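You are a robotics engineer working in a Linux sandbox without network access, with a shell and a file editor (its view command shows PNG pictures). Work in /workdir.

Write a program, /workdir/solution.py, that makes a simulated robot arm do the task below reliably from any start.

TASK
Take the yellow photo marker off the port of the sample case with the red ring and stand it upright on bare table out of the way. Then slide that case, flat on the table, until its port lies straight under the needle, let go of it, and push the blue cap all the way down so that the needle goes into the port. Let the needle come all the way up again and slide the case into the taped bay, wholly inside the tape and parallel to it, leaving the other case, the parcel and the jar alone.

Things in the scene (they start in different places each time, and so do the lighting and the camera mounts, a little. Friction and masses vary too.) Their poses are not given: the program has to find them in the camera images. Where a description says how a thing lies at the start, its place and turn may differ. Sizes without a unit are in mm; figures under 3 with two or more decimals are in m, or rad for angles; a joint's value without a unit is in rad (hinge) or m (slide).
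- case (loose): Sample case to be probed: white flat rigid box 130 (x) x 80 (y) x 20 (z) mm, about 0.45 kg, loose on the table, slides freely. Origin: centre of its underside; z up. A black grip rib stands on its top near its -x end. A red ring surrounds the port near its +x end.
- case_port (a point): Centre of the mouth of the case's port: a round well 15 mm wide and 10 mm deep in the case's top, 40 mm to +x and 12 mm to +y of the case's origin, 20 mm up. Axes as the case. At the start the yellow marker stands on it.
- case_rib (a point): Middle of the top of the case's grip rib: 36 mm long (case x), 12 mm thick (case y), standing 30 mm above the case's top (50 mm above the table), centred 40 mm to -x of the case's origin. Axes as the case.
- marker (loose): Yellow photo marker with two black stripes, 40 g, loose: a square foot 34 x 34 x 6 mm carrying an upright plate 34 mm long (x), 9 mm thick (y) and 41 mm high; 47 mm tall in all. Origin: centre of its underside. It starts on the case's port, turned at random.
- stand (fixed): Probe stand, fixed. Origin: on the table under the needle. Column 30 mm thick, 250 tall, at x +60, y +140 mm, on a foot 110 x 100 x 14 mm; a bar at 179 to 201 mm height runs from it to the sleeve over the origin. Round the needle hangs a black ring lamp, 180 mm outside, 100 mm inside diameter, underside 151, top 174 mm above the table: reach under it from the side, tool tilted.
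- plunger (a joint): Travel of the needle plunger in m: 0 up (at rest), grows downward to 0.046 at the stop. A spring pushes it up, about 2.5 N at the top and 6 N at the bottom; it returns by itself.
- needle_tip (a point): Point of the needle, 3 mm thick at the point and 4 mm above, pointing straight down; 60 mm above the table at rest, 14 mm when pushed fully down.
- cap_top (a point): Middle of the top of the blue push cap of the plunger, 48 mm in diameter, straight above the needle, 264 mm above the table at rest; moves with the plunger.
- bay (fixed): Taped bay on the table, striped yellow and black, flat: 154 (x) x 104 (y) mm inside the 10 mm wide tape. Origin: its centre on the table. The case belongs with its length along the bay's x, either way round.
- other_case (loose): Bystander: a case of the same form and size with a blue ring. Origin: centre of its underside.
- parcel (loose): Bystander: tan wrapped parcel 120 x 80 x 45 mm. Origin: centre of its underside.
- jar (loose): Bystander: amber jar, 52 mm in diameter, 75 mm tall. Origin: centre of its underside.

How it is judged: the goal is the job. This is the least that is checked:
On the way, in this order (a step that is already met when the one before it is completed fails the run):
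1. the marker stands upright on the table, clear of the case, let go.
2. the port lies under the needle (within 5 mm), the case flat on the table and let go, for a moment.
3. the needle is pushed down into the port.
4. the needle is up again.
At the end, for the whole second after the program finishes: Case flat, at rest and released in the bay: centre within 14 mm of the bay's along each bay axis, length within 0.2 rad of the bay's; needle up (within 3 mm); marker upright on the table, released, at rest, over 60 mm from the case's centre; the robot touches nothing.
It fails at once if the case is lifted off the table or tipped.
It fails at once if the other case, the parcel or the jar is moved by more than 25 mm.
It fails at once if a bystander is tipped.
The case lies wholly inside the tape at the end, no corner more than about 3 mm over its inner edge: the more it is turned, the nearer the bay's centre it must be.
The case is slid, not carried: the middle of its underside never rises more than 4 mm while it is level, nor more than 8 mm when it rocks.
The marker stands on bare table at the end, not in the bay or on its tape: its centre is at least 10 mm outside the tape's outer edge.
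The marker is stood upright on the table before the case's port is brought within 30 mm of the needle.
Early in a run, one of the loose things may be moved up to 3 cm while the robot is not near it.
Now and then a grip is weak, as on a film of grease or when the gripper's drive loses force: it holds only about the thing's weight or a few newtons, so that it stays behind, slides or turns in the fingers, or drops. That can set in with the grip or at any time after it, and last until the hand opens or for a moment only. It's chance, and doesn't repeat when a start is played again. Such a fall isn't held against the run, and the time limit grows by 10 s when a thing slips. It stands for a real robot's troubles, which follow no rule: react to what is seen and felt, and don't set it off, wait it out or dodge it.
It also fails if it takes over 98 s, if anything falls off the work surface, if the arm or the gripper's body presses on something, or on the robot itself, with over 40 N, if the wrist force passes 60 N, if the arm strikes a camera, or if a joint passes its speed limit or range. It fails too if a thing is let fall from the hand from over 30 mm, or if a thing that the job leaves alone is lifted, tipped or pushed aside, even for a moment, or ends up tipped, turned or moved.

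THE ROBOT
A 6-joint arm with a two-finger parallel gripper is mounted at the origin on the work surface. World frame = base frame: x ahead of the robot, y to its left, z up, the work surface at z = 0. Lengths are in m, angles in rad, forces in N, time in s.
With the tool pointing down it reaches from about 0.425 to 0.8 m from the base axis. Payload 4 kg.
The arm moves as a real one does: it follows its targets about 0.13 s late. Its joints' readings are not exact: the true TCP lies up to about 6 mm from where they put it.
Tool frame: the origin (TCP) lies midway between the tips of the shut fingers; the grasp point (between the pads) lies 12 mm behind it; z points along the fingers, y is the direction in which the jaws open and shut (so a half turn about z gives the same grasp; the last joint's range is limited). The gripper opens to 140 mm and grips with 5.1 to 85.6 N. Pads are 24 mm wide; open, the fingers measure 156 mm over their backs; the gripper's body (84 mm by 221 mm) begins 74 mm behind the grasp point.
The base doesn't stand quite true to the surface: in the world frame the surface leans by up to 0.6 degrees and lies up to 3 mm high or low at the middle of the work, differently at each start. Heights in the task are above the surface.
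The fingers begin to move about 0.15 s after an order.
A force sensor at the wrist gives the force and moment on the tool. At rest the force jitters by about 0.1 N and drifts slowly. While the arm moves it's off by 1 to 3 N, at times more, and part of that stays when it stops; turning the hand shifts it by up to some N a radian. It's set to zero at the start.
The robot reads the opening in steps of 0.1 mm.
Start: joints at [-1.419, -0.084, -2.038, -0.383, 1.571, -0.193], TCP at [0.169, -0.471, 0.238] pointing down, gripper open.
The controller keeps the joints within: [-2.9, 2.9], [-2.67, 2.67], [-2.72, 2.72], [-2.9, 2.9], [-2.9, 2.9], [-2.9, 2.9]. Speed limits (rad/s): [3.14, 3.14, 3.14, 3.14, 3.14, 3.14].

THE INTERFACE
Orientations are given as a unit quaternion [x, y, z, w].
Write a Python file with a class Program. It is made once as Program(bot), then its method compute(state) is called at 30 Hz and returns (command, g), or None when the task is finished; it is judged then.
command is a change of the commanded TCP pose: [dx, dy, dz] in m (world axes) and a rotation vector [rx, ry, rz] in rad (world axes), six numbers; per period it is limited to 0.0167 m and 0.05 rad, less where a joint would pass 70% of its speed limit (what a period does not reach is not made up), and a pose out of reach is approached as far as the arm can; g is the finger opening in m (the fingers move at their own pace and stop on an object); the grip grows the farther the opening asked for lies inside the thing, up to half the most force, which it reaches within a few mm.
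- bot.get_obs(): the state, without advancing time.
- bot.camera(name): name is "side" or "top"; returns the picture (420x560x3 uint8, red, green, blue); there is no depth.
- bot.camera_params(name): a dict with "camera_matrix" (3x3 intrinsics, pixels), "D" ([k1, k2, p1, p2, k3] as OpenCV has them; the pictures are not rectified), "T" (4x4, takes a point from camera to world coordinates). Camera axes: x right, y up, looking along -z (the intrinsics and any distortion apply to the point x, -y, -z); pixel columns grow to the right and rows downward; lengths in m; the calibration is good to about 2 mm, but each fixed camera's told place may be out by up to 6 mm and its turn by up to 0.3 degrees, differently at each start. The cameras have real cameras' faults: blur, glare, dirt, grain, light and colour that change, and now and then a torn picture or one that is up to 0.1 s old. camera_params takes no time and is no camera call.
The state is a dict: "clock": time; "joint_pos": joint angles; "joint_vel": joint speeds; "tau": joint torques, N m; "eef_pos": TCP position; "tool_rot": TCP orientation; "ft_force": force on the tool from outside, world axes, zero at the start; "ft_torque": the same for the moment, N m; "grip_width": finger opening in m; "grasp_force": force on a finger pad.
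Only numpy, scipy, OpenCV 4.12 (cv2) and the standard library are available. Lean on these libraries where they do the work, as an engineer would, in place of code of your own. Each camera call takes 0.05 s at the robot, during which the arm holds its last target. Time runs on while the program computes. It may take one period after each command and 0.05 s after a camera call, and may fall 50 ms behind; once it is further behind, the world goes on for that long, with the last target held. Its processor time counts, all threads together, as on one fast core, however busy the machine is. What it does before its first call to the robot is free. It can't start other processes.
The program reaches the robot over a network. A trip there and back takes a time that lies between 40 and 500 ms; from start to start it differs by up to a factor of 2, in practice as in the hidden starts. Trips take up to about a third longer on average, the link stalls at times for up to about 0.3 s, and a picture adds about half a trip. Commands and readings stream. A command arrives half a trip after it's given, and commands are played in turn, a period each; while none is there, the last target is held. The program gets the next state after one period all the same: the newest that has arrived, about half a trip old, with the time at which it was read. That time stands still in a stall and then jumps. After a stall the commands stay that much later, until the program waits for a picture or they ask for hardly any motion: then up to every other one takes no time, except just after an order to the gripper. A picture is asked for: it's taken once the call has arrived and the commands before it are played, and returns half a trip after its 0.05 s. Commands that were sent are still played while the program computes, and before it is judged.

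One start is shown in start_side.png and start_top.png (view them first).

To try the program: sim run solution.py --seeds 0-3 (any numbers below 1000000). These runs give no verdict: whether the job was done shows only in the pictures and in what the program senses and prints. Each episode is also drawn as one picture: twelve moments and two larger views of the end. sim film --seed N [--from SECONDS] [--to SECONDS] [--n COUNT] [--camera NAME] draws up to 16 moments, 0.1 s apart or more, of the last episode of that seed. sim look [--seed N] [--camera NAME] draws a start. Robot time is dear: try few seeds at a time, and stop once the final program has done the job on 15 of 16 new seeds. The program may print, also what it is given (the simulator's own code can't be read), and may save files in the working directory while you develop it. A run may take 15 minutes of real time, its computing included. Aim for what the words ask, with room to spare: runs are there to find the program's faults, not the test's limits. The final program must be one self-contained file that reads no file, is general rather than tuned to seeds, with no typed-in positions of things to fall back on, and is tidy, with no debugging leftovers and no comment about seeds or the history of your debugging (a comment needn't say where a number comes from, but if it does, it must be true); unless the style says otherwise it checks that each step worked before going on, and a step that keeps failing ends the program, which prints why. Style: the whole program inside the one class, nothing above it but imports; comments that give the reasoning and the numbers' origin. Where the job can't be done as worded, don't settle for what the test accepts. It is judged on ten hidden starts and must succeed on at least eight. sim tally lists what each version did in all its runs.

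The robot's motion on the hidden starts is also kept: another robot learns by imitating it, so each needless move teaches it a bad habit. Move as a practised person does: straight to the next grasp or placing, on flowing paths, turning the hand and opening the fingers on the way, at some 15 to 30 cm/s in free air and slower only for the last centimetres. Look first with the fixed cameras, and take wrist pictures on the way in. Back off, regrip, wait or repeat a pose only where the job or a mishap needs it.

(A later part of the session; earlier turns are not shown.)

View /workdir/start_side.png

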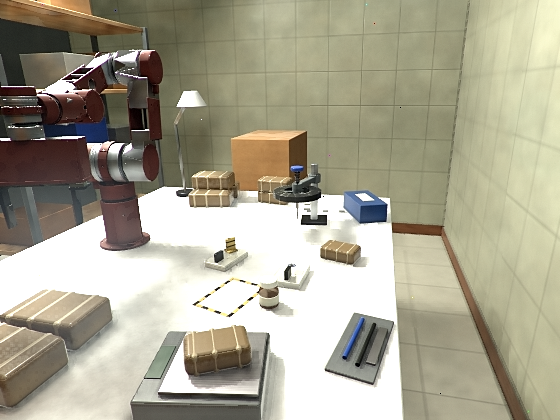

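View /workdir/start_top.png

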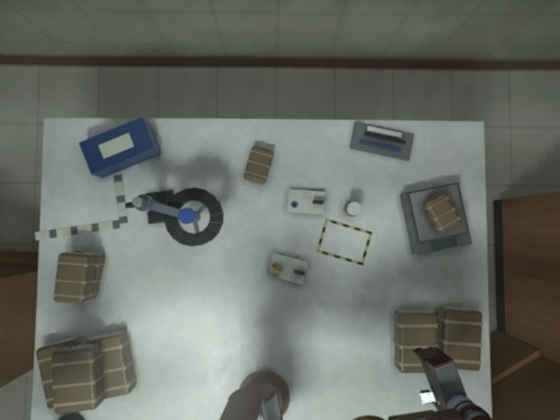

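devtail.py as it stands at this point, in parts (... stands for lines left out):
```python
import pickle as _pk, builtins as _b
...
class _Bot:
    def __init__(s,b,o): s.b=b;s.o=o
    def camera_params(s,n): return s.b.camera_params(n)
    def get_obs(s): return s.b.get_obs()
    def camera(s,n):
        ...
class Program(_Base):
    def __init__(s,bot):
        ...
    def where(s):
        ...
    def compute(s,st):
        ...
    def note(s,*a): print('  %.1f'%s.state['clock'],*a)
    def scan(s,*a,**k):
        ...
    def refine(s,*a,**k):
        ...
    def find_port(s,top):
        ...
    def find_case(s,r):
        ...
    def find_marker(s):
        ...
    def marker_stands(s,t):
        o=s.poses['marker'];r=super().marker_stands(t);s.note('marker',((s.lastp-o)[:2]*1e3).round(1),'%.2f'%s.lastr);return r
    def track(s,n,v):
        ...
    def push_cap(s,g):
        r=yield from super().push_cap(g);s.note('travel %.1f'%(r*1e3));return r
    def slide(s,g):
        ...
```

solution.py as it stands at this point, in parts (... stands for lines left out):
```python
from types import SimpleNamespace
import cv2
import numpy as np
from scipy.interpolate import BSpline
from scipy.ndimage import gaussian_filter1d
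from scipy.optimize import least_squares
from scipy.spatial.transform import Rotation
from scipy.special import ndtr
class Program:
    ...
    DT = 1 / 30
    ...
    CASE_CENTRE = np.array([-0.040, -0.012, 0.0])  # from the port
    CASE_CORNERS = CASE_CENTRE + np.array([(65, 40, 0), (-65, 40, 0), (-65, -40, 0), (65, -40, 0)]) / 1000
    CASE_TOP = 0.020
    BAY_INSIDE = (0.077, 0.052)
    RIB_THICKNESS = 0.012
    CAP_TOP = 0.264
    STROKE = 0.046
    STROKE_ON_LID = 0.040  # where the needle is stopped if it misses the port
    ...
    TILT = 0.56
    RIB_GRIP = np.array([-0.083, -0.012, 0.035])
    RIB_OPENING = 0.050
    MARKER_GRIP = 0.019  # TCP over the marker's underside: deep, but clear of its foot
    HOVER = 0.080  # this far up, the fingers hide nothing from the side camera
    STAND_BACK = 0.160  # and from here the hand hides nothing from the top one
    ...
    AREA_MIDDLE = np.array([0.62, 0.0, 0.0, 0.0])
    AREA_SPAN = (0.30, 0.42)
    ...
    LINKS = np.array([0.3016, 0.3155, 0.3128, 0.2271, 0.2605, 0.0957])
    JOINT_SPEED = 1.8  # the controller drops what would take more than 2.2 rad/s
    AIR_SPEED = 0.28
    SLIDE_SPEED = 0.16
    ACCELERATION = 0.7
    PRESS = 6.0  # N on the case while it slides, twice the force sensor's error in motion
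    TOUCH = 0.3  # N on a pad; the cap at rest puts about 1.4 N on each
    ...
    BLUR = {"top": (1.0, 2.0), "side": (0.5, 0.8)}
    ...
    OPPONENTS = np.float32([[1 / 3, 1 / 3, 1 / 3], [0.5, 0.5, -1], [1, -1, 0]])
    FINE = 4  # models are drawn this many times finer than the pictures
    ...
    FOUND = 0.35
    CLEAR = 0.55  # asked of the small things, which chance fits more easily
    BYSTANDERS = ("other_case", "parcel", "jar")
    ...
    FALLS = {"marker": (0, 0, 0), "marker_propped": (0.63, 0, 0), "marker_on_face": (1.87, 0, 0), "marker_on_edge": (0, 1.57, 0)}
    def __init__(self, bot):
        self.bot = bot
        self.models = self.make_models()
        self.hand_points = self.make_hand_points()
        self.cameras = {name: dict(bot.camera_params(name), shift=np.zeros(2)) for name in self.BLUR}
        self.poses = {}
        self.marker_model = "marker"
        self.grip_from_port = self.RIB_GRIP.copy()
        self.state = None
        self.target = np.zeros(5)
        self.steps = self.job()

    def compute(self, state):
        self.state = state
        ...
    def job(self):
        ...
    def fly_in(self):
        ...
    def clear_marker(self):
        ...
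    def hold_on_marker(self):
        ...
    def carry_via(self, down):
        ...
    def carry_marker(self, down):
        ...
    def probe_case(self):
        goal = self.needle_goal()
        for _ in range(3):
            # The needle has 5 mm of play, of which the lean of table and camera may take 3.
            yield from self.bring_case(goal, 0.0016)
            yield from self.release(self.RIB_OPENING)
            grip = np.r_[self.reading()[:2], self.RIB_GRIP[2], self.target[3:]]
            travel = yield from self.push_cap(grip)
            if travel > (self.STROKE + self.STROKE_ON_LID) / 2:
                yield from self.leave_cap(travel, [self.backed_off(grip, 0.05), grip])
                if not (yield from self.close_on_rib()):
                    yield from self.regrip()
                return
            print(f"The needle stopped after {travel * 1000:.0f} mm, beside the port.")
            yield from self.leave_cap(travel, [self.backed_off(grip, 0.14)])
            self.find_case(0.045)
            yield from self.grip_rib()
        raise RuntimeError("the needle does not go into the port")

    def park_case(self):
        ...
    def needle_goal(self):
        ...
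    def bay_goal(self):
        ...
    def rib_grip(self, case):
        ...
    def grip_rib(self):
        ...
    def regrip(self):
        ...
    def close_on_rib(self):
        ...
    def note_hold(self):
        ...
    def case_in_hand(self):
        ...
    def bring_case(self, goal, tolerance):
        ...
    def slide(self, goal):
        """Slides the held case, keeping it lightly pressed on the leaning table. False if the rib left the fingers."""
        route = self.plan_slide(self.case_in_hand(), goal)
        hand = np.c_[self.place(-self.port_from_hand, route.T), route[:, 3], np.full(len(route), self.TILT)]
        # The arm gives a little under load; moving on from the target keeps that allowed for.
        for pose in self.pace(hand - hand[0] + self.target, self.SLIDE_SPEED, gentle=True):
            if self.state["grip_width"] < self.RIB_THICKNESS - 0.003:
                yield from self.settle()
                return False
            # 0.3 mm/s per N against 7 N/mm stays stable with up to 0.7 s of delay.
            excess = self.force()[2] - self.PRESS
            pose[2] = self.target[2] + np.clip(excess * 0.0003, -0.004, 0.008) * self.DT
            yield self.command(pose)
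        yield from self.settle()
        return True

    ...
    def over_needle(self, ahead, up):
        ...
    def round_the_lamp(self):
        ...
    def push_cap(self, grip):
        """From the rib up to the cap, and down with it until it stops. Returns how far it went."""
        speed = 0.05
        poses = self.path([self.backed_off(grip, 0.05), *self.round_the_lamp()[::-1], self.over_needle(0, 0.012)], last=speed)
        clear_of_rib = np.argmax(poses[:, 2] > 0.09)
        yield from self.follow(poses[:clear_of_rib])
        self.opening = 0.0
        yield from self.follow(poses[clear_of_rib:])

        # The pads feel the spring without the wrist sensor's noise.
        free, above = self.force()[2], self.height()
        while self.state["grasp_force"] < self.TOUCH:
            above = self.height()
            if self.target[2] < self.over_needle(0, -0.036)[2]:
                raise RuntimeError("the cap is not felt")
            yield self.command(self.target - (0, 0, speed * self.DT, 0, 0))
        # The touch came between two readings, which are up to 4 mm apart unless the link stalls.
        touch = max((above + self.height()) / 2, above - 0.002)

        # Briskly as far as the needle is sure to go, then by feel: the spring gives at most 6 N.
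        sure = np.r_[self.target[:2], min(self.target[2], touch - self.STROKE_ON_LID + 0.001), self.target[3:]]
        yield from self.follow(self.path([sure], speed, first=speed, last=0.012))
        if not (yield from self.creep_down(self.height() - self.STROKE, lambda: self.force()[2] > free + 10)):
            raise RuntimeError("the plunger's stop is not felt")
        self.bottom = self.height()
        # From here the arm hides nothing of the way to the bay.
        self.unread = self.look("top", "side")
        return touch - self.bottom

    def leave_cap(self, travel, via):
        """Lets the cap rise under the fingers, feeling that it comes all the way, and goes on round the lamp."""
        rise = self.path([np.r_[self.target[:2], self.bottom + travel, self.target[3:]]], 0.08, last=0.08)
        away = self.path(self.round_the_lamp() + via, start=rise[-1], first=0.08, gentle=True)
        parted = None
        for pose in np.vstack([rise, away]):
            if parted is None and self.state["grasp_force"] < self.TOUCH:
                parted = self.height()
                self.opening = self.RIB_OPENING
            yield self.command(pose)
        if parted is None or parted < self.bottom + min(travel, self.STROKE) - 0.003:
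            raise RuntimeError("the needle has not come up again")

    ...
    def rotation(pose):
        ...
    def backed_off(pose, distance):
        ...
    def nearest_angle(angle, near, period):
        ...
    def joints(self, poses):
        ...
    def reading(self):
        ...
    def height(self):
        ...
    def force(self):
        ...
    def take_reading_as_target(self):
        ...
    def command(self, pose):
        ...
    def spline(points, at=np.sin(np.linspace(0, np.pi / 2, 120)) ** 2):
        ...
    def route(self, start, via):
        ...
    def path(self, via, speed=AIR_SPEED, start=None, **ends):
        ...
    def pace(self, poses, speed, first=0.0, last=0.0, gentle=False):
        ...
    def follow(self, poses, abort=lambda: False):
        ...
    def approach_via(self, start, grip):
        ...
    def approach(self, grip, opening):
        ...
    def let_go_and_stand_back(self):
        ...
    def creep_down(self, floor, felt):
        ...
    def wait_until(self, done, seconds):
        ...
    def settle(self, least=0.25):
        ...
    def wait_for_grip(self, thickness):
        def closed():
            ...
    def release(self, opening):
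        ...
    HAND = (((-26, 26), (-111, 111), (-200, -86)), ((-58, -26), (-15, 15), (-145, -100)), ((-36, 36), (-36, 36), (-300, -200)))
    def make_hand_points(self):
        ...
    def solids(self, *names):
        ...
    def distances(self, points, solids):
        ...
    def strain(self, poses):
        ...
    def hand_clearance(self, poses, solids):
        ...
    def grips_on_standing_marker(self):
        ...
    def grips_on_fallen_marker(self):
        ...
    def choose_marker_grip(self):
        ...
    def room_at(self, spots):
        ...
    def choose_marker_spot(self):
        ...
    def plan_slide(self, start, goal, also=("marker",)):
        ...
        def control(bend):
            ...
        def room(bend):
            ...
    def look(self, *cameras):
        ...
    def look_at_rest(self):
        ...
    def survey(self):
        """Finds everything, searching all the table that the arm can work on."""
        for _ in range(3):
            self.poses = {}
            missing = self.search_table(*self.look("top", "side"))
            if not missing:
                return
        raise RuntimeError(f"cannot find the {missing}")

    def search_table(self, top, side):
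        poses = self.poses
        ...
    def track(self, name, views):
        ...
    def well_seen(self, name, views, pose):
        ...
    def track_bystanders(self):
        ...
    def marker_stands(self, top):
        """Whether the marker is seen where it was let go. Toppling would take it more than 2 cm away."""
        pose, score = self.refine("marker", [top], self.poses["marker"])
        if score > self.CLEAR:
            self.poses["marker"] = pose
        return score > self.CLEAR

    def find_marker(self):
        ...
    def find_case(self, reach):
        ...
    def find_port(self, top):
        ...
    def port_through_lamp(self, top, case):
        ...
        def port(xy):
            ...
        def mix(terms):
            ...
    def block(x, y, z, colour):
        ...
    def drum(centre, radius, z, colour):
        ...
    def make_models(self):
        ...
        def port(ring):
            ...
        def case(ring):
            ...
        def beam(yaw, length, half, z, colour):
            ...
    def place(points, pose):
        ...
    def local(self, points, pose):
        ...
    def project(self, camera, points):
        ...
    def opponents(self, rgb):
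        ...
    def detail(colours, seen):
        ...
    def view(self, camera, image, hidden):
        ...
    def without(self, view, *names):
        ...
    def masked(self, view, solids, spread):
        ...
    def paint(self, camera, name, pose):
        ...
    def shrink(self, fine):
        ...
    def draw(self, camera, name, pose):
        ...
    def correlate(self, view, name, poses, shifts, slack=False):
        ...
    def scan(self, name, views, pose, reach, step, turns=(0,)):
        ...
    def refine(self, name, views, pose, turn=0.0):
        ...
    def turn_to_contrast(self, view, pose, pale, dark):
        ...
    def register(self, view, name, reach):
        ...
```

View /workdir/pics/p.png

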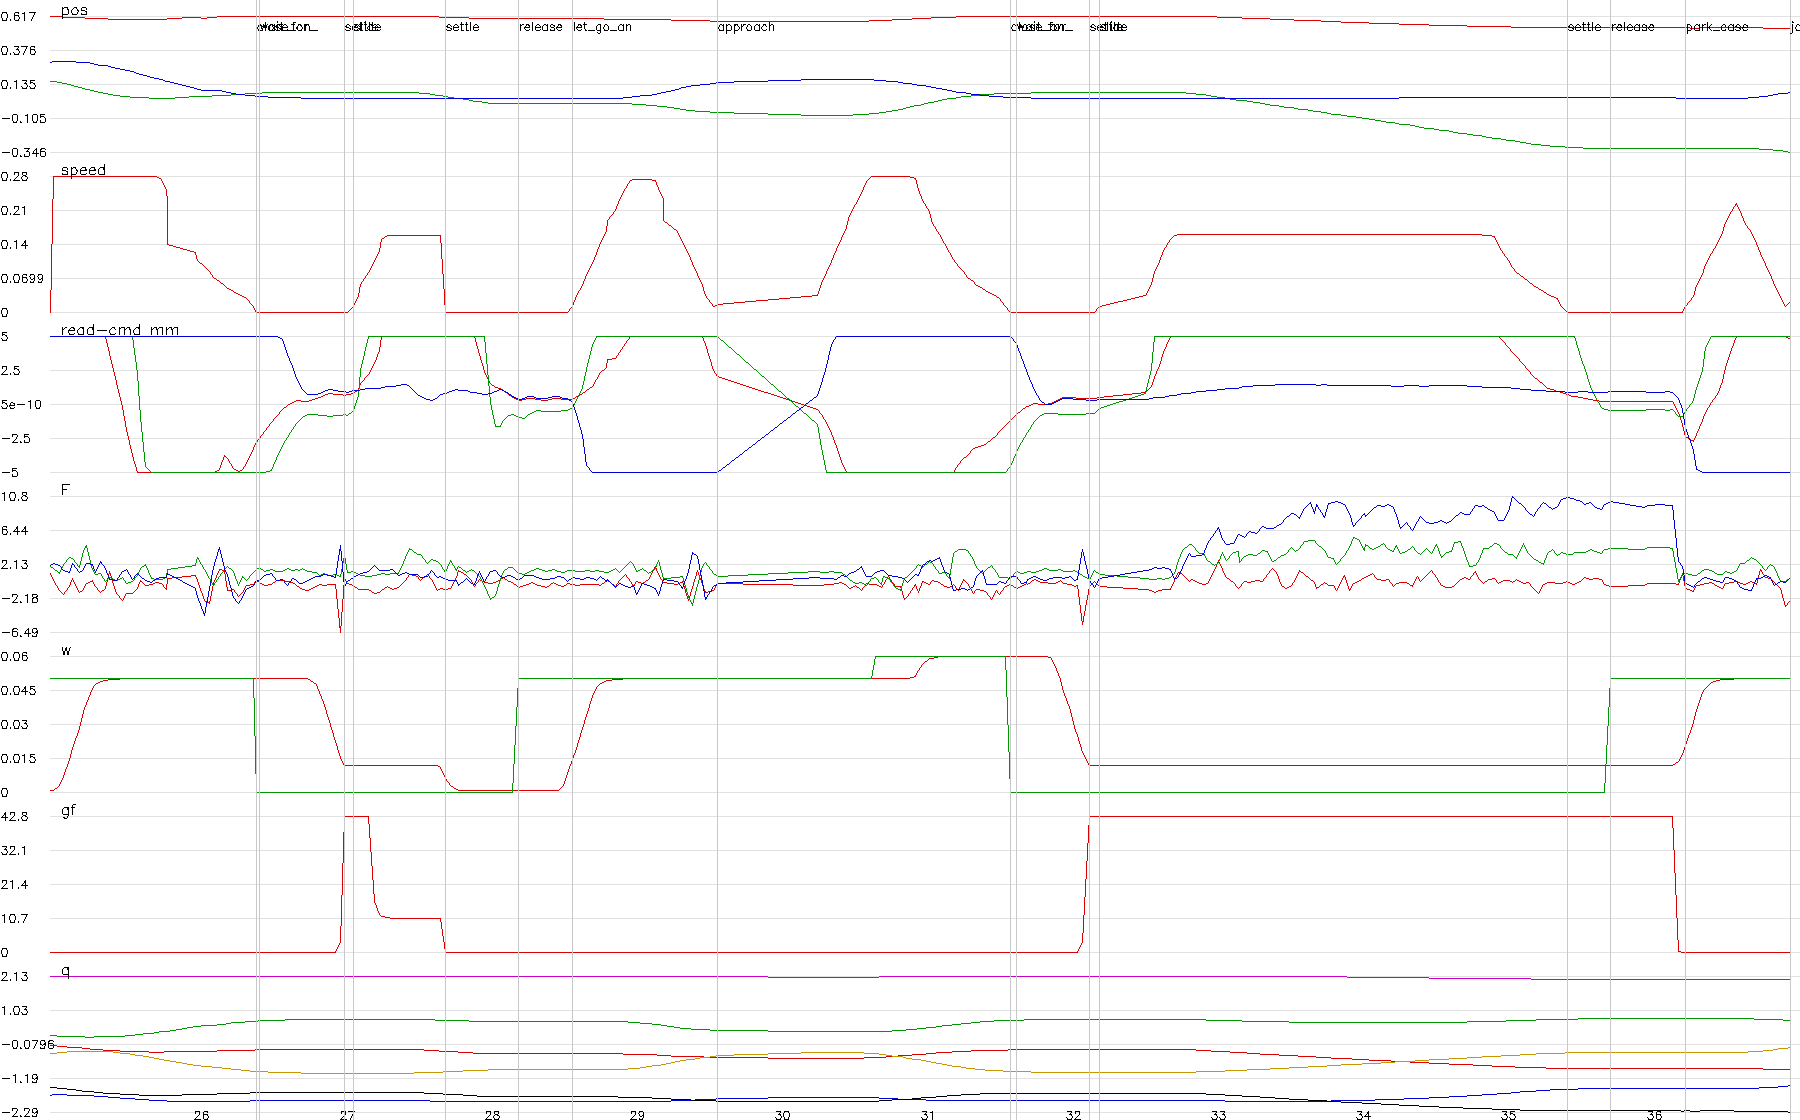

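```bash
cd /workdir && cat > ed.py <<'EOF'
s=open('solution.py').read()
def rep(a,b,n=1):
    global s
    assert s.count(a)==n,(s.count(a),a)
    s=s.replace(a,b)
rep('''        route = self.plan_slide(self.case_in_hand(), goal)
''','''        lost = lambda: self.state["grip_width"] < self.RIB_THICKNESS - 0.003
        route = self.plan_slide(self.case_in_hand(), goal)
''')
rep('''            if self.state["grip_width"] < self.RIB_THICKNESS - 0.003:
                yield from self.settle()
                return False
''','''            if lost():
                break
''')
rep('''        yield from self.settle()
        return True
''','''        yield from self.settle()
        return not lost()
''')
rep('''        pose, score = self.refine("marker", [top], self.poses["marker"])
''','''        pose, score = self.scan("marker", [top], self.poses["marker"], 0.016, 0.001)
''')
rep("Toppling would take it more than 2 cm away.","Toppling would take it some 3 cm away.")
rep('''        self.poses = {}
        self.marker_model = "marker"
        self.grip_from_port = self.RIB_GRIP.copy()
        self.state = None
        self.target = np.zeros(5)
''','''        self.poses = {}
        self.marker_model = "marker"  # which of FALLS it was last seen as
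        self.empty_stand = None  # the top picture before anything is under the lamp
        self.unread = []  # views not yet searched for moved bystanders
        self.grip_from_port = self.RIB_GRIP.copy()
        self.port_from_hand = self.port_at_grip = None
        self.state = self.opening = self.force_zero = self.target_rotation = None
        self.target = np.zeros(5)
''')
rep('''        self.bottom = self.height()
        # From here the arm hides nothing of the way to the bay.
        self.unread = self.look("top", "side")
        return touch - self.bottom

    def leave_cap(self, travel, via):
        """Lets the cap rise under the fingers, feeling that it comes all the way, and goes on round the lamp."""
        rise = self.path([np.r_[self.target[:2], self.bottom + travel, self.target[3:]]], 0.08, last=0.08)
''','''        bottom = self.height()
        # From here the arm hides nothing of the way to the bay.
        self.unread = self.look("top", "side")
        return bottom, touch - bottom

    def leave_cap(self, bottom, travel, via):
        """Lets the cap rise under the fingers, feeling that it comes all the way, and goes on round the lamp."""
        rise = self.path([np.r_[self.target[:2], bottom + travel, self.target[3:]]], 0.08, last=0.08)
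''')
rep("parted < self.bottom + min","parted < bottom + min")
rep("travel = yield from self.push_cap(grip)","bottom, travel = yield from self.push_cap(grip)")
rep("self.leave_cap(travel,","self.leave_cap(bottom, travel,",2)
rep("Returns how far it went.","Returns the hand's height there and the cap's travel.")
open('solution.py','w').write(s)
EOF
python3 ed.py; sed -i "s/s.note('travel %.1f'%(r\*1e3))/s.note('travel %.1f'%(r[1]*1e3))/; s/s.note('marker',((s.lastp-o)\[:2\]\*1e3).round(1),'%.2f'%s.lastr)/s.note('marker',((s.poses['marker']-o)[:2]*1e3).round(1),'%.2f'%s.last)/" devtail.py; sed -n 1,330p solution.py
```

```bash
cd /workdir && sed -n 330,720p solution.py; awk '{ if (length($0)>135) print FILENAME": "FNR": "length($0) }' solution.py
```

```text
from types import SimpleNamespace

import cv2
import numpy as np
from scipy.interpolate import BSpline
from scipy.ndimage import gaussian_filter1d
from scipy.optimize import least_squares
from scipy.spatial.transform import Rotation
from scipy.special import ndtr


class Program:
    """Clears the marker, probes the case under the needle and parks it in the bay.

    A thing's pose is (x, y, z, yaw) as the top camera sees it; a case's origin is
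    taken under its port. The hand's pose is (x, y, z, yaw, tilt): the tool's x axis
    heads along yaw, and tilt leans the wrist back from it about the jaws' axis.
    The job is one generator that yields a command per period.
    """

    DT = 1 / 30

    # Sizes from the task.
    CASE_CENTRE = np.array([-0.040, -0.012, 0.0])  # from the port
    CASE_CORNERS = CASE_CENTRE + np.array([(65, 40, 0), (-65, 40, 0), (-65, -40, 0), (65, -40, 0)]) / 1000
    CASE_TOP = 0.020
    BAY_INSIDE = (0.077, 0.052)
    RIB_THICKNESS = 0.012
    CAP_TOP = 0.264
    STROKE = 0.046
    STROKE_ON_LID = 0.040  # where the needle is stopped if it misses the port

    # Leaning by 32 degrees keeps the hand's body about 2 cm from both the lamp's
    # rim and the jar's lid. The TCP goes 3 mm behind the rib's middle, and so high
    # that the pads' low corner stays 9 mm over the case: arm and table errors summed.
    TILT = 0.56
    RIB_GRIP = np.array([-0.083, -0.012, 0.035])
    RIB_OPENING = 0.050
    MARKER_GRIP = 0.019  # TCP over the marker's underside: deep, but clear of its foot
    HOVER = 0.080  # this far up, the fingers hide nothing from the side camera
    STAND_BACK = 0.160  # and from here the hand hides nothing from the top one

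    # The part of the table that is searched and used: the arm's reach ahead, and a case's length more.
    AREA_MIDDLE = np.array([0.62, 0.0, 0.0, 0.0])
    AREA_SPAN = (0.30, 0.42)

    # Fitted to the arm's own joint and TCP readings: column, upper arm, forearm, wrist link, tool, sideways offset.
    LINKS = np.array([0.3016, 0.3155, 0.3128, 0.2271, 0.2605, 0.0957])
    JOINT_SPEED = 1.8  # the controller drops what would take more than 2.2 rad/s

    AIR_SPEED = 0.28
    SLIDE_SPEED = 0.16
    ACCELERATION = 0.7
    PRESS = 6.0  # N on the case while it slides, twice the force sensor's error in motion
    TOUCH = 0.3  # N on a pad; the cap at rest puts about 1.4 N on each

    # Optics, matched to the pictures: blur in pixels of brightness and of colour.
    BLUR = {"top": (1.0, 2.0), "side": (0.5, 0.8)}
    # Log colour -> brightness, yellow-blue, red-green. Shadows only affect the first.
    OPPONENTS = np.float32([[1 / 3, 1 / 3, 1 / 3], [0.5, 0.5, -1], [1, -1, 0]])
    FINE = 4  # models are drawn this many times finer than the pictures
    # Correlations: things in full view score 0.5 to 0.95, bare table and clutter rarely over 0.3.
    FOUND = 0.35
    CLEAR = 0.55  # asked of the small things, which chance fits more easily

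    BYSTANDERS = ("other_case", "parcel", "jar")
    # How a dropped marker can come to rest, as turns about its own axes: with its 34 mm
    # foot propped on the 20 mm case, on the rims of foot and plate, or flat on an edge.
    FALLS = {"marker": (0, 0, 0), "marker_propped": (0.63, 0, 0), "marker_on_face": (1.87, 0, 0), "marker_on_edge": (0, 1.57, 0)}

    def __init__(self, bot):
        self.bot = bot
        self.models = self.make_models()
        self.hand_points = self.make_hand_points()
        self.cameras = {name: dict(bot.camera_params(name), shift=np.zeros(2)) for name in self.BLUR}
        self.poses = {}
        self.marker_model = "marker"  # which of FALLS it was last seen as
        self.empty_stand = None  # the top picture before anything is under the lamp
        self.unread = []  # views not yet searched for moved bystanders
        self.grip_from_port = self.RIB_GRIP.copy()
        self.port_from_hand = self.port_at_grip = None
        self.state = self.opening = self.force_zero = self.target_rotation = None
        self.target = np.zeros(5)
        self.steps = self.job()

    def compute(self, state):
        self.state = state
        try:
            return next(self.steps, None)
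        except RuntimeError as reason:
            print("Stopped:", reason)
            return None

    # ------------------------------------------------------------------ the job

    def job(self):
        self.opening = self.state["grip_width"]
        self.take_reading_as_target()
        self.survey()
        moved = yield from self.fly_in()
        yield from self.clear_marker()
        if moved:
            # With the marker off it, a case that was moved shows its port and its new turn.
            yield from self.approach(self.backed_off(self.rib_grip(self.poses["case"]), 0.12), self.RIB_OPENING)
            self.find_case(0.045)
        top = yield from self.grip_rib()
        if not self.marker_stands(top):
            print("The marker is not where it was set down.")
            yield from self.let_go_and_stand_back()
            self.find_marker()
            yield from self.clear_marker()
            yield from self.grip_rib()
        yield from self.probe_case()
        yield from self.park_case()
        print("Done.")

    def fly_in(self):
        """Swings round the base to just short of the marker and looks again. True if the marker was moved."""
        grip, thickness = self.choose_marker_grip()
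        self.opening = thickness + 0.045
        start, hover = self.target, self.backed_off(grip, self.HOVER)
        # The straight line would pass too near the base; height is kept until late, turning done early.
        swing = start + (hover - start) * (0.5, 0.5, 0.25, 0.6, 0.4)
        swing[:2] *= 1.1 * (np.hypot(*start[:2]) + np.hypot(*hover[:2])) / 2 / np.hypot(*swing[:2])
        yield from self.follow(self.path([swing, self.backed_off(hover, 0.06), hover]))
        self.unread = views = self.look_at_rest()
        before = self.poses["marker"]
        marker_moved = self.track("marker", views)
        self.poses["case"][:2] += (self.poses["marker"] - before)[:2]
        return self.track("case", [self.without(view, "marker") for view in views]) or marker_moved

    # ------------------------------------------------------------------ the marker

    def clear_marker(self):
        for _ in range(5):
            marker, fallen = self.poses["marker"], self.marker_model != "marker"
            if not fallen and marker[2] == 0 and self.room_at(marker[None, :3])[0] > 0.045:
                return
            grip, thickness = self.choose_marker_grip()
            yield from self.approach(grip, thickness + 0.045)
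            if self.marker_model == "marker_on_face":
                # The plate lies lower than the arm is accurate, so the table is felt for.
                free = self.force()[2]
                yield from self.creep_down(grip[2] - 0.018, lambda: self.force()[2] > free + 4)
                yield from self.follow(self.path([self.target + (0, 0, 0.003, 0, 0)]))
            # 0.4 mm inside gives about 14 N: plenty for 40 g, and it slides before forces grow.
            self.opening = thickness - 0.0004
            yield self.command(self.target)
            # The fingers take half a second to close: time to think.
            self.track_bystanders()
            down = self.choose_marker_spot()
            if not ((yield from self.wait_for_grip(thickness)) and (yield from self.carry_marker(down))):
                print("The marker is not held; looking for it.")
            elif not fallen:
                yield from self.release(thickness + 0.030)
                return
            yield from self.let_go_and_stand_back()
            self.find_marker()
        raise RuntimeError("the marker cannot be moved")

    def hold_on_marker(self):
        """The hand's pose from the place where the marker is set down, tilted so as to right a fallen one.

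        The marker drops back on its foot from up to 0.75 rad, so the hand need not lean beyond 0.9.
        """
        hand, marker = self.target, self.poses["marker"]
        upright = hand[4] + self.place(self.FALLS[self.marker_model], (0, 0, 0, marker[3] - hand[3]))[1]
        hold = np.r_[hand[:4], np.clip(upright, -0.9, 0.9)]
        hold[:3] = (self.rotation(hold) * self.rotation(hand).inv()).apply(hand[:3] - marker[:3])
        return hold + (0, 0, 0.017 * np.sin(abs(upright - hold[4])), 0, 0)

    def carry_via(self, down):
        """The way to a place on the table, 14 mm over the case's top. The hand tilts early, and turns once it has left the lamp."""
        via = self.target + (down - self.target) * [(0, 0, 1, 0, 0.35), (0.4, 0.4, 1, 0, 0.6), (1, 1, 1, 1, 1), (1, 1, 1, 1, 1)]
        via[:, 2] += (self.CASE_TOP + 0.014, self.CASE_TOP + 0.014, self.CASE_TOP + 0.006, 0.003)
        return via

    def carry_marker(self, down):
        """Carries it low and sets it down by touch. False if it left the fingers."""
        lost = lambda: self.state["grasp_force"] == 0
        hold, felt = self.hold_on_marker(), False
        if (yield from self.follow(self.path(self.carry_via(down), 0.2, gentle=True, last=0.012), lost)):
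            free = self.force()[2]
            felt = yield from self.creep_down(down[2] - 0.010, lambda: lost() or self.force()[2] > free + 2.5)
        hand = self.reading()
        turn = hand[3] - hold[3]
        self.poses["marker"] = np.r_[(hand[:3] - self.place(hold[:3], (0, 0, 0, turn)))[:2], 0.0, self.poses["marker"][3] + turn]
        return felt and not lost()

    # ------------------------------------------------------------------ the case

    def probe_case(self):
        goal = self.needle_goal()
        for _ in range(3):
            # The needle has 5 mm of play, of which the lean of table and camera may take 3.
            yield from self.bring_case(goal, 0.0016)
            yield from self.release(self.RIB_OPENING)
            grip = np.r_[self.reading()[:2], self.RIB_GRIP[2], self.target[3:]]
            bottom, travel = yield from self.push_cap(grip)
            if travel > (self.STROKE + self.STROKE_ON_LID) / 2:
                yield from self.leave_cap(bottom, travel, [self.backed_off(grip, 0.05), grip])
                if not (yield from self.close_on_rib()):
                    yield from self.regrip()
                return
            print(f"The needle stopped after {travel * 1000:.0f} mm, beside the port.")
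            yield from self.leave_cap(bottom, travel, [self.backed_off(grip, 0.14)])
            self.find_case(0.045)
            yield from self.grip_rib()
        raise RuntimeError("the needle does not go into the port")

    def park_case(self):
        goal = self.bay_goal()
        for _ in range(3):
            # The bay leaves 12 mm on every side.
            yield from self.bring_case(goal, 0.004)
            yield from self.release(self.RIB_OPENING)
            yield from self.follow(self.path([self.backed_off(self.target, self.HOVER)]))
            self.find_case(0.02)
            corners = self.place(self.CASE_CORNERS, self.poses["case"])
            if (np.abs(self.local(corners, self.poses["bay"])[:, :2]) < self.BAY_INSIDE).all():
                return
            print("The case lies on the tape.")
            yield from self.grip_rib()
        raise RuntimeError("the case does not stay in the bay")

    def needle_goal(self):
        """The case's pose under the needle. Any turn would do, so it takes half of what the bay needs."""
        return np.r_[self.poses["stand"][:3], (self.poses["case"][3] + self.bay_goal()[3]) / 2]

    def bay_goal(self):
        """The case's pose in the middle of the bay, whichever way round is nearer."""
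        x, y, _, yaw = self.poses["bay"]
        yaw = self.nearest_angle(yaw, self.poses["case"][3], np.pi)
        return np.r_[self.place(-self.CASE_CENTRE, (x, y, 0, yaw)), yaw]

    def rib_grip(self, case):
        """The hand's pose on the rib, for one pose of the case or a row of them."""
        return np.concatenate([self.place(self.grip_from_port, case.T), case[..., [3, 3]] * (1, 0) + (0, self.TILT)], -1)

    def grip_rib(self):
        """Takes the case by its rib. Returns the top view in which its port was then measured."""
        for _ in range(3):
            yield from self.approach(self.rib_grip(self.poses["case"]), self.RIB_OPENING + 0.010)
            if (yield from self.close_on_rib()):
                self.unread = self.look("top")
                top, = self.unread
                seen = self.find_port(top)
                self.note_hold()
                if seen:
                    # The jaws have centred the rib, which shows how far camera and arm differ sideways.
                    self.grip_from_port[1] = -self.port_from_hand[1]
                self.port_at_grip = self.port_from_hand
                self.track_bystanders()
                return top
            yield from self.let_go_and_stand_back()
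            self.find_case(0.06)
        raise RuntimeError("the case's rib cannot be gripped")

    def regrip(self):
        print("The case is not held as it should be; taking it afresh.")
        yield from self.let_go_and_stand_back()
        # The hand goes on for up to 0.6 s before news of a slip has stopped it.
        self.find_case(0.14)
        yield from self.grip_rib()

    def close_on_rib(self):
        self.opening = 0.0
        yield self.command(self.target)
        self.track_bystanders()
        held = yield from self.wait_for_grip(self.RIB_THICKNESS)
        yield from self.settle(0.05)
        return held

    def note_hold(self):
        """Ties the port, as last seen, to the hand's reading, which cancels the errors of camera and arm.

        The jaws have lined the case up with the hand.
        """
        hand = self.reading() * (1, 1, 0, 1, 1)
        self.poses["case"][3] = hand[3]
        self.port_from_hand = self.local(self.poses["case"][:3], hand)

    def case_in_hand(self):
        hand = self.reading() * (1, 1, 0, 1, 1)
        return np.r_[self.place(self.port_from_hand, hand), hand[3]]

    def bring_case(self, goal, tolerance):
        """Slides the case to the goal and corrects it by sight, taking it afresh if it slips far."""
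        for _ in range(4):
            for attempt in range(4):
                far = np.hypot(*(self.poses["case"] - goal)[:2]) > 0.015
                held = yield from self.slide(goal)
                self.poses["case"] = self.case_in_hand()
                # Over a short way the arm's reckoning will do if the port is hidden; the next step checks it.
                if not held or (not self.find_port(*self.look("top")) and far):
                    break
                self.note_hold()
                # Past 12 mm the pads leave the rib's end, and making up for it would near the lamp.
                if np.linalg.norm(self.port_from_hand - self.port_at_grip) > 0.012:
                    break
                # The arm's backlash is about a millimetre; asking for less each time avoids hunting.
                if np.hypot(*(self.poses["case"] - goal)[:2]) < tolerance + 0.0004 * attempt:
                    return
            yield from self.regrip()
        raise RuntimeError("the case does not get to its place")

    def slide(self, goal):
        """Slides the held case, keeping it lightly pressed on the leaning table. False if the rib left the fingers."""
        lost = lambda: self.state["grip_width"] < self.RIB_THICKNESS - 0.003
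        route = self.plan_slide(self.case_in_hand(), goal)
        hand = np.c_[self.place(-self.port_from_hand, route.T), route[:, 3], np.full(len(route), self.TILT)]
        # The arm gives a little under load; moving on from the target keeps that allowed for.
        for pose in self.pace(hand - hand[0] + self.target, self.SLIDE_SPEED, gentle=True):
            if lost():
                break
            # 0.3 mm/s per N against 7 N/mm stays stable with up to 0.7 s of delay.
            excess = self.force()[2] - self.PRESS
            pose[2] = self.target[2] + np.clip(excess * 0.0003, -0.004, 0.008) * self.DT
            yield self.command(pose)
        yield from self.settle()
        return not lost()

    # ------------------------------------------------------------------ the cap

    def over_needle(self, ahead, up):
        """The hand, turned as it is, with the fingertips' low corner this far from the cap's top at rest."""
        # Leaning, the 24 mm wide fingertips touch with a corner that lies behind and below the TCP.
        offset = (ahead + 0.012 * np.cos(self.TILT), 0, self.CAP_TOP + up + 0.012 * np.sin(self.TILT))
        return np.r_[self.place(offset, (*self.poses["stand"][:3], self.target[3])), self.target[3], self.TILT]
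```

```text

    def round_the_lamp(self):
        """Via poses from the cap outwards that keep the fingers some 2 cm off the cap's edge and the lamp's rim."""
        return [self.over_needle(0, 0.040), self.over_needle(-0.120, 0.015), self.over_needle(-0.150, -0.110)]

    def push_cap(self, grip):
        """From the rib up to the cap, and down with it until it stops. Returns the hand's height there and the cap's travel."""
        speed = 0.05
        poses = self.path([self.backed_off(grip, 0.05), *self.round_the_lamp()[::-1], self.over_needle(0, 0.012)], last=speed)
        clear_of_rib = np.argmax(poses[:, 2] > 0.09)
        yield from self.follow(poses[:clear_of_rib])
        self.opening = 0.0
        yield from self.follow(poses[clear_of_rib:])

        # The pads feel the spring without the wrist sensor's noise.
        free, above = self.force()[2], self.height()
        while self.state["grasp_force"] < self.TOUCH:
            above = self.height()
            if self.target[2] < self.over_needle(0, -0.036)[2]:
                raise RuntimeError("the cap is not felt")
            yield self.command(self.target - (0, 0, speed * self.DT, 0, 0))
        # The touch came between two readings, which are up to 4 mm apart unless the link stalls.
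        touch = max((above + self.height()) / 2, above - 0.002)

        # Briskly as far as the needle is sure to go, then by feel: the spring gives at most 6 N.
        sure = np.r_[self.target[:2], min(self.target[2], touch - self.STROKE_ON_LID + 0.001), self.target[3:]]
        yield from self.follow(self.path([sure], speed, first=speed, last=0.012))
        if not (yield from self.creep_down(self.height() - self.STROKE, lambda: self.force()[2] > free + 10)):
            raise RuntimeError("the plunger's stop is not felt")
        bottom = self.height()
        # From here the arm hides nothing of the way to the bay.
        self.unread = self.look("top", "side")
        return bottom, touch - bottom

    def leave_cap(self, bottom, travel, via):
        """Lets the cap rise under the fingers, feeling that it comes all the way, and goes on round the lamp."""
        rise = self.path([np.r_[self.target[:2], bottom + travel, self.target[3:]]], 0.08, last=0.08)
        away = self.path(self.round_the_lamp() + via, start=rise[-1], first=0.08, gentle=True)
        parted = None
        for pose in np.vstack([rise, away]):
            if parted is None and self.state["grasp_force"] < self.TOUCH:
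                parted = self.height()
                self.opening = self.RIB_OPENING
            yield self.command(pose)
        if parted is None or parted < bottom + min(travel, self.STROKE) - 0.003:
            raise RuntimeError("the needle has not come up again")

    # ------------------------------------------------------------------ motion

    @staticmethod
    def rotation(pose):
        return Rotation.from_euler("ZYX", pose[..., [3, 4, 4]] * (1, -1, 0) + (0, 0, np.pi))

    @staticmethod
    def backed_off(pose, distance):
        """The pose withdrawn along the fingers."""
        back = distance * np.sin(pose[4])
        return pose + (-back * np.cos(pose[3]), -back * np.sin(pose[3]), distance * np.cos(pose[4]), 0, 0)

    @staticmethod
    def nearest_angle(angle, near, period):
        return angle + period * np.round((near - angle) / period)

    def joints(self, poses):
        """The joint angles for one hand pose or a row of them."""
        poses = np.atleast_2d(poses)
        column, upper, fore, link, tool, aside = self.LINKS
        x, _, z = np.moveaxis(self.rotation(poses).as_matrix(), -1, 0)
        wrist = poses[:, :3] - tool * z
        base = np.arctan2(wrist[:, 1], wrist[:, 0]) - np.arcsin(np.minimum(aside / np.hypot(*wrist.T[:2]), 1))
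        outward, across = np.c_[np.cos(base), np.sin(base), 0 * base], np.c_[-np.sin(base), np.cos(base), 0 * base]
        axis = np.cross(z, across)
        axis /= np.linalg.norm(axis, axis=1)[:, None]
        ahead, up = ((wrist - link * axis) * outward).sum(1), (wrist - link * axis)[:, 2] - column
        fold = np.arccos(np.clip((ahead ** 2 + up ** 2 - upper ** 2 - fore ** 2) / (2 * upper * fore), -1, 1))
        shoulder = np.arctan2(ahead, up) - np.arctan2(fore * np.sin(fold), upper + fore * np.cos(fold))
        pitch = np.arctan2((axis * outward).sum(1), axis[:, 2]) - shoulder - fold
        last = np.arctan2((np.cross(axis, x) * z).sum(1), (axis * x).sum(1))
        return np.c_[base, shoulder, -fold, pitch, np.arccos(-(across * z).sum(1)), self.nearest_angle(last, base - poses[:, 3], 2 * np.pi)]

    def reading(self):
        yaw, pitch, _ = Rotation.from_quat(self.state["tool_rot"]).as_euler("ZYX")
        return np.r_[self.state["eef_pos"], self.nearest_angle(yaw, self.target[3], 2 * np.pi), -pitch]

    def height(self):
        return self.state["eef_pos"][2]

    def force(self):
        return self.state["ft_force"] - self.force_zero

    def take_reading_as_target(self):
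        """Commands are changes only, so the target is learnt from the arm at rest in free air."""
        self.target = self.reading()
        self.target_rotation = Rotation.from_quat(self.state["tool_rot"])
        self.force_zero = self.state["ft_force"].copy()

    def command(self, pose):
        rotation = self.rotation(pose)
        change = np.r_[pose[:3] - self.target[:3], (rotation * self.target_rotation.inv()).as_rotvec()]
        self.target, self.target_rotation = np.array(pose), rotation
        return change, self.opening

    @staticmethod
    def spline(points, at=np.sin(np.linspace(0, np.pi / 2, 120)) ** 2):
        """Points of the clamped B-spline; by default denser at the ends, where the speed changes most."""
        degree = min(3, len(points) - 1)
        knots = np.r_[[0] * degree, np.linspace(0, 1, len(points) - degree + 1), [1] * degree]
        return BSpline(knots, np.array(points), degree)(at)

    def route(self, start, via):
        """A spline that rounds off the via poses, bent outwards where the elbow would fold up to its stop."""
        poses = self.spline([start, *via])
        for _ in range(20):
            excess = (-self.joints(poses)[:, 2:3] - 2.69).clip(0)
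            if excess.max() < 0.002:
                break
            poses[:, :2] *= 1 + excess
        return poses

    def path(self, via, speed=AIR_SPEED, start=None, **ends):
        """One pose per period from the target to the last via pose."""
        return self.pace(self.route(self.target if start is None else start, via), speed, **ends)

    def pace(self, poses, speed, first=0.0, last=0.0, gentle=False):
        # A radian counts as 0.2 m, which keeps turns inside the 0.05 rad per period.
        steps = np.diff(poses, axis=0) * (1, 1, 1, 0.2, 0.2)
        ds = np.linalg.norm(steps, axis=1) + 1e-9
        s = np.r_[0, np.cumsum(ds)]
        bend = np.linalg.norm(np.diff(steps / ds[:, None], axis=0), axis=1) / ds[1:]
        gearing = np.abs(np.diff(self.joints(poses), axis=0)).max(1) / ds
        cruise = np.minimum(np.sqrt(1.5 * self.ACCELERATION / (bend + 1e-9)), self.JOINT_SPEED / (gearing[1:] + 1e-9))
        limit = np.r_[first, np.minimum(speed, cruise), last]
        if gentle:
            limit = np.minimum(limit, 0.025 + 4 * (s[-1] - s))
        # The fastest speed that can be reached from, and braked to, every limit.
        v = np.sqrt((limit ** 2 + 2 * self.ACCELERATION * np.abs(s[:, None] - s)).min(1))
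        t = np.r_[0, np.cumsum(2 * ds / (v[1:] + v[:-1]))]
        ticks = np.linspace(0, t[-1], int(np.ceil(t[-1] / self.DT)) + 1)[1:]
        return np.column_stack([np.interp(ticks, t, column) for column in poses.T])

    def follow(self, poses, abort=lambda: False):
        for pose in poses:
            if abort():
                return False
            yield self.command(pose)
        return True

    def approach_via(self, start, grip):
        """To a grip along the fingers' direction, from low down by way of a lift that clears the marker and the ribs."""
        via = [self.backed_off(grip, 0.04), grip]
        if np.hypot(*(self.backed_off(grip, self.HOVER) - start)[:2]) > 0.04:
            via.insert(0, self.backed_off(grip, 0.09))
        if start[2] < 0.06:
            via = [self.backed_off(start, 0.05), self.backed_off(start, 0.10)] + via
        return via

    def approach(self, grip, opening):
        poses = self.path(self.approach_via(self.target, grip), gentle=True)
        yield from self.follow(poses[:len(poses) // 3])
        self.opening = opening
        yield from self.follow(poses[len(poses) // 3:])

    def let_go_and_stand_back(self):
        """Withdraws far enough for both cameras to see what the hand has left."""
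        yield from self.release(max(self.RIB_OPENING, self.state["grip_width"] + 0.025))
        yield from self.follow(self.path([self.backed_off(self.target, self.STAND_BACK)]))

    def creep_down(self, floor, felt):
        """Lowers the hand until something is felt.

        The arm gives about 7 N per mm and news of a touch comes up to a second late, so the
        target goes no more than 3 mm ahead of the reading, or else at 3 mm/s.
        """
        while not felt() and self.target[2] > floor:
            drop = np.clip(self.target[2] - self.height() + 0.003, 0.003 * self.DT, 0.012 * self.DT)
            yield self.command(self.target - (0, 0, drop, 0, 0))
        if not (yield from self.wait_until(felt, 0.7)):
            return False
        yield self.command(np.r_[self.target[:2], max(self.target[2], self.height() - 0.001), self.target[3:]])
        return True

    def wait_until(self, done, seconds):
        end = self.state["clock"] + seconds
        while not done() and self.state["clock"] < end:
            yield self.command(self.target)
        return done()

    def settle(self, least=0.25):
        start = self.state["clock"]
        yield from self.wait_until(lambda: self.state["clock"] > start + least and np.abs(self.state["joint_vel"]).max() < 0.01, 0.8)

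    def wait_for_grip(self, thickness):
        def closed():
            if self.state["grasp_force"] == 0:
                self.force_zero = self.state["ft_force"].copy()
            return self.state["grip_width"] < thickness + 0.0015 and self.state["grasp_force"] > 2
        return (yield from self.wait_until(closed, 1.2))

    def release(self, opening):
        wide = min(self.state["grip_width"] + 0.008, opening - 0.002)
        self.opening = opening
        if not (yield from self.wait_until(lambda: self.state["grip_width"] > wide, 2.0)):
            raise RuntimeError("the fingers do not open")

    # ------------------------------------------------------------------ planning

    # The hand in the tool frame, in mm, as measured in the pictures: of the body's
    # 84 mm, 52 are a housing and the rest a narrow bracket on its -x side.
    HAND = (((-26, 26), (-111, 111), (-200, -86)), ((-58, -26), (-15, 15), (-145, -100)), ((-36, 36), (-36, 36), (-300, -200)))

    def make_hand_points(self):
        points = []
        for box in self.HAND:
            ticks = [np.linspace(a, b, int((b - a) / 22) + 2) for a, b in box]
            grid = np.stack(np.meshgrid(*ticks), -1).reshape(-1, 3)
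            points.append(grid[sum(np.isin(grid[:, k], box[k]) for k in range(3)) >= 1] / 1000)
        return np.vstack(points)

    def solids(self, *names):
        """Things as upright boxes with rounded corners: pose, centre, half sizes, corner radius."""
        case = [((-40, -12, 10), (65, 40, 10), 0), ((-80, -12, 25), (18, 6, 25), 0)]
        shapes = {"case": case, "other_case": case, "parcel": [((0, 0, 22), (60, 40, 23), 0)],
                  "jar": [((0, 0, 37), (26, 26, 38), 26)], "marker": [((0, 0, 23), (17, 17, 24), 0)],
                  "bay": [((0, 0, 0), (87, 62, 20), 0)],
                  "stand": [((0, 0, 162), (92, 92, 12), 92), ((0, 0, 220), (24, 24, 44), 24),
                            ((60, 140, 125), (25, 25, 125), 25), ((60, 140, 7), (55, 50, 7), 0)]}
        return [(self.poses[name], np.divide(c, 1000), np.divide(h, 1000), r / 1000) for name in names for c, h, r in shapes[name]]

    def distances(self, points, solids):
        """Signed distance of each point from each solid, the solids along the first axis."""
        out = []
        for pose, centre, half, radius in solids:
            x, y, z = np.moveaxis(np.abs(self.local(points, pose) - centre) - half + (radius, radius, 0), -1, 0)
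            flat = np.hypot(np.maximum(x, 0), np.maximum(y, 0)) + np.minimum(np.maximum(x, y), 0) - radius
            out.append(np.where(z > 0, np.hypot(np.maximum(flat, 0), z), flat))
        return np.array(out)

    def strain(self, poses):
        """By about how many rad hand poses overstrain the arm: 0 is comfortable, 0.15 is at a joint's stop.

        The elbow is kept to the fold it has at the stated least reach, and the forearm's end 11 cm over the table.
        """
        _, shoulder, elbow, pitch, _, last = self.joints(poses).T
        height = self.LINKS[:3] @ np.cos([0 * shoulder, shoulder, shoulder - elbow])
        return np.max([np.abs(elbow + 1.55) - 1.0, np.abs(pitch) - 2.75, np.abs(last) - 2.75, (0.11 - height) / self.LINKS[3]], 0).clip(0)

    def hand_clearance(self, poses, solids):
        """The least distance of the hand's body from the solids, over one pose or a row of them."""
        poses = np.atleast_2d(poses)
        return self.distances(self.hand_points @ self.rotation(poses).inv().as_matrix() + poses[:, None, :3], solids).min()

    def grips_on_standing_marker(self):
        """Each way to take it: cost, the hand's pose, and the width between the jaws.

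        Best is the plate's faces, leaning as for the rib. If the wide body does not fit
        beside the lamp so, the hand goes askew (the jaws then turn the marker) or takes
        the plate by its edges.
        """
        marker, heading = self.poses["marker"], self.poses["case"][3]
        # If it stands beside the case, a finger has to clear the case's top.
        low = max(marker[2] + self.MARKER_GRIP, self.CASE_TOP + 0.009)
        for quarter in range(-2, 2):
            thickness, skews = (0.034, (0,)) if quarter % 2 else (0.009, (0, -0.2, 0.2, -0.4, 0.4))
            for askew in skews:
                yaw = self.nearest_angle(marker[3], heading, np.pi) + quarter * np.pi / 2 + askew
                for tilt in (self.TILT, self.TILT / 2, 0.0):
                    # The pads' middle goes on the plate's axis.
                    tcp = self.place((0.012 * np.sin(tilt), 0, 0.012 * np.sin(tilt)), (*marker[:2], low, yaw))
                    turning = abs(yaw - heading) + self.TILT - tilt
                    yield 0.02 * (quarter % 2) + 0.03 * abs(askew) + 0.006 * turning, np.r_[tcp, yaw, tilt], thickness

    def grips_on_fallen_marker(self):
        """As above. The jaws close along the axis it fell about; the hand leans towards its top, and then tilts it upright."""
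        marker, fall = self.poses["marker"], self.FALLS[self.marker_model]
        thickness = 0.034 if fall[0] else 0.009
        x, y, _ = self.place(Rotation.from_rotvec(fall).apply((0, 0, 0.025)), marker)
        low = 0.009 + (self.CASE_TOP if self.marker_model == "marker_propped" else 0)
        for side in (1, -1):
            yaw = self.nearest_angle(np.arctan2(side * (marker[1] - y), side * (marker[0] - x)), self.target[3], 2 * np.pi)
            for tilt in (0.3, 0.55, 0.75):
                grip = np.r_[x, y, low + 0.012 * np.sin(tilt), yaw, side * tilt]
                tips = self.place([(0, -thickness / 2 - 0.027, 0), (0, thickness / 2 + 0.027, 0)], grip)
                if max(fall) - tilt < 1.35 and self.distances(tips, self.solids("case", *self.BYSTANDERS)).min() > 0.008:
                    yield 0.006 * abs(yaw - self.target[3]) + 0.01 * abs(tilt - max(fall) / 2), grip, thickness

    def choose_marker_grip(self):
        """The hand's pose on the marker, and the width between the jaws there."""
        fallen, solids = self.marker_model != "marker", self.solids("stand", "jar")
        if fallen:
            solids += self.solids("case", "other_case", "parcel")
        best = (np.inf, 0)
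        for cost, grip, thickness in sorted(self.grips_on_fallen_marker() if fallen else self.grips_on_standing_marker(), key=lambda way: way[0]):
            if cost < best[0]:
                way_in = self.route(self.target, self.approach_via(self.target, grip))[9::10] if fallen else [grip, self.backed_off(grip, 0.04)]
                room = self.hand_clearance(way_in, solids)
                best = min(best, (cost + self.strain(grip)[0] + max(0, 0.035 - room), room, grip, thickness), key=lambda way: way[0])
        if best[1] < 0.010 or self.strain(best[2])[0] > 0.14:
            raise RuntimeError("no room for the hand at the marker")
        return best[2:]

    def room_at(self, spots):
        """How far places on the table are from the things, the bay, and the lanes the case will be slid along."""
        stops = self.poses["case"], self.needle_goal(), self.bay_goal()
        _, *body = self.solids("case")[0]
        lanes = [(pose, *body) for start, goal in zip(stops, stops[1:]) for pose in self.plan_slide(start, goal, ())[::7]]
        return self.distances(spots, lanes + self.solids("stand", "bay", *self.BYSTANDERS)).min(0)

    def choose_marker_spot(self):
        """The hand's pose for setting the marker down: the nearest place that is out of everything's way."""
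        start, marker, case = self.target, self.poses["marker"], self.poses["case"]
        ticks = np.arange(-0.24, 0.24, 0.012)
        spots = np.stack(np.meshgrid(ticks + marker[0], ticks + marker[1], [0.0]), -1).reshape(-1, 3)
        spots = spots[(np.abs(spots - self.AREA_MIDDLE[:3])[:, :2] < self.AREA_SPAN).all(1)]
        # 58 mm from the marker's middle leaves 34 mm beyond its corners.
        spots = spots[self.room_at(spots) > 0.058]

        # Turning the hand on the way can bring the wrist back into reach.
        grip, hold, fallen = self.rib_grip(case), self.hold_on_marker(), self.marker_model != "marker"
        yaws = start[3] + np.linspace(-1, 1, 5) if fallen else (start[3], grip[3], grip[3] + 0.35, grip[3] + 0.7)
        ends = np.vstack([np.c_[spots + self.place(hold[:3], (0, 0, 0, yaw - start[3])), np.tile((yaw, hold[4]), (len(spots), 1))] for yaw in yaws])
        ends = ends[self.strain(ends) == 0]
        way = sum(np.linalg.norm(ends[:, :2] - pose[:2], axis=1) + 0.05 * np.abs(ends[:, 3] - pose[3]) for pose in (start, grip))
        low, tall = self.solids(*self.BYSTANDERS) + self.solids("case")[1:], self.solids("stand", "jar")
        # From the rib, the hand must not hide the marker from the top camera.
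        cover = self.rotation(grip).apply(self.hand_points) + grip[:3]
        for end in ends[np.argsort(way)]:
            line = np.linspace(end, start, 10)[:-1]
            if (np.linalg.norm(cover[:, :2] - end[:2], axis=1).min() < 0.055
                    or self.distances(line[:, :3] * (1, 1, 0) + (0, 0, 0.025), low).min() < 0.04):
                continue
            if fallen:
                # Righting it swings the hand through a wide arc, and so does the way on to the rib.
                back = self.backed_off(end, self.STAND_BACK)
                swept = np.vstack([self.route(start, self.carry_via(end))[39::10], self.route(back, self.approach_via(back, grip))[:80:10]])
                if self.strain(swept).max() < 0.145 and self.hand_clearance(swept, tall + low) > 0.012:
                    return end
            elif self.hand_clearance(line[::3], tall) > 0.02:
                return end
        raise RuntimeError("no free place for the marker")

    def plan_slide(self, start, goal, also=("marker",)):
        """The case's poses along the least bent curve that keeps it 25 mm from everything, where there is room."""
        solids = self.solids("stand", *self.BYSTANDERS, *also)
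        corners = self.CASE_CORNERS
        outline = np.vstack([np.linspace(corners[k - 1], corners[k], 8, endpoint=False) for k in range(4)])
        straight = np.linspace(start, goal, 4)
        blend = self.spline(np.eye(4), np.linspace(0, 1, 25))

        def control(bend):
            points = straight.copy()
            points[1:3, [0, 1, 3]] += bend.reshape(2, 3) * (1, 1, 8)
            return points

        def room(bend):
            route = blend @ control(bend)
            points = self.place(outline, route.T[:, :, None])
            return self.distances(points, solids).min(2)

        direct = room(np.zeros(6))
        # Near its ends the route cannot have more room than the ends themselves.
        along = np.linspace(0, np.hypot(*(goal - start)[:2]), 25)
        wanted = np.minimum(0.025, np.minimum(direct[:, :1] + 0.25 * along, direct[:, -1:] + 0.25 * along[::-1]))
        bend = np.zeros(6)
        if (direct < wanted - 0.002).any():
            cost = lambda b: np.r_[b, 8 * np.maximum(wanted - room(b), 0).ravel(), self.strain(self.rib_grip(blend @ control(b)))]
            side = np.r_[self.place((goal - start)[:3], (0, 0, 0, np.pi / 2))[:2], 0] / along[-1]
            guesses = [np.r_[a * side, b * side] for a in (-0.1, 0, 0.1) for b in (-0.1, 0, 0.1)]
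            bend = least_squares(cost, min(guesses, key=lambda b: np.square(cost(b)).sum()), x_scale=0.03, max_nfev=12, ftol=0.01).x
            if room(bend)[:, 1:-1].min() < min(0.003, direct[:, [0, -1]].min()):
                raise RuntimeError("no free way for the case")
        return self.spline(control(bend))

    # ------------------------------------------------------------------ finding things

    def look(self, *cameras):
        """Fresh views, with whatever the hand covers in them left out."""
        images = [self.bot.camera(name) for name in cameras]
        self.state = self.bot.get_obs()
        half = self.state["grip_width"] * 500
        fingers = [((-12, 12), (side * half, side * (half + 8)), (-90, 0)) for side in (-1, 1)]
        rotation = Rotation.from_quat(self.state["tool_rot"])
        hand = [rotation.apply(self.block(*box, None)[0]) + self.state["eef_pos"] for box in (*self.HAND, *fingers)]
        views = [self.view(name, image, hand) for name, image in zip(cameras, images)]
        if "stand" in self.poses:
            views = [self.without(v, "stand") if v.camera == "top" else v for v in views]
        return views

    def look_at_rest(self):
        """Both views with the hand in free air, where it comes to rest meanwhile."""
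        views = self.look("top", "side")
        self.take_reading_as_target()
solution.py: 408: 140
solution.py: 574: 138
solution.py: 621: 146
solution.py: 623: 144
solution.py: 649: 148
solution.py: 663: 140
solution.py: 1055: 145
```

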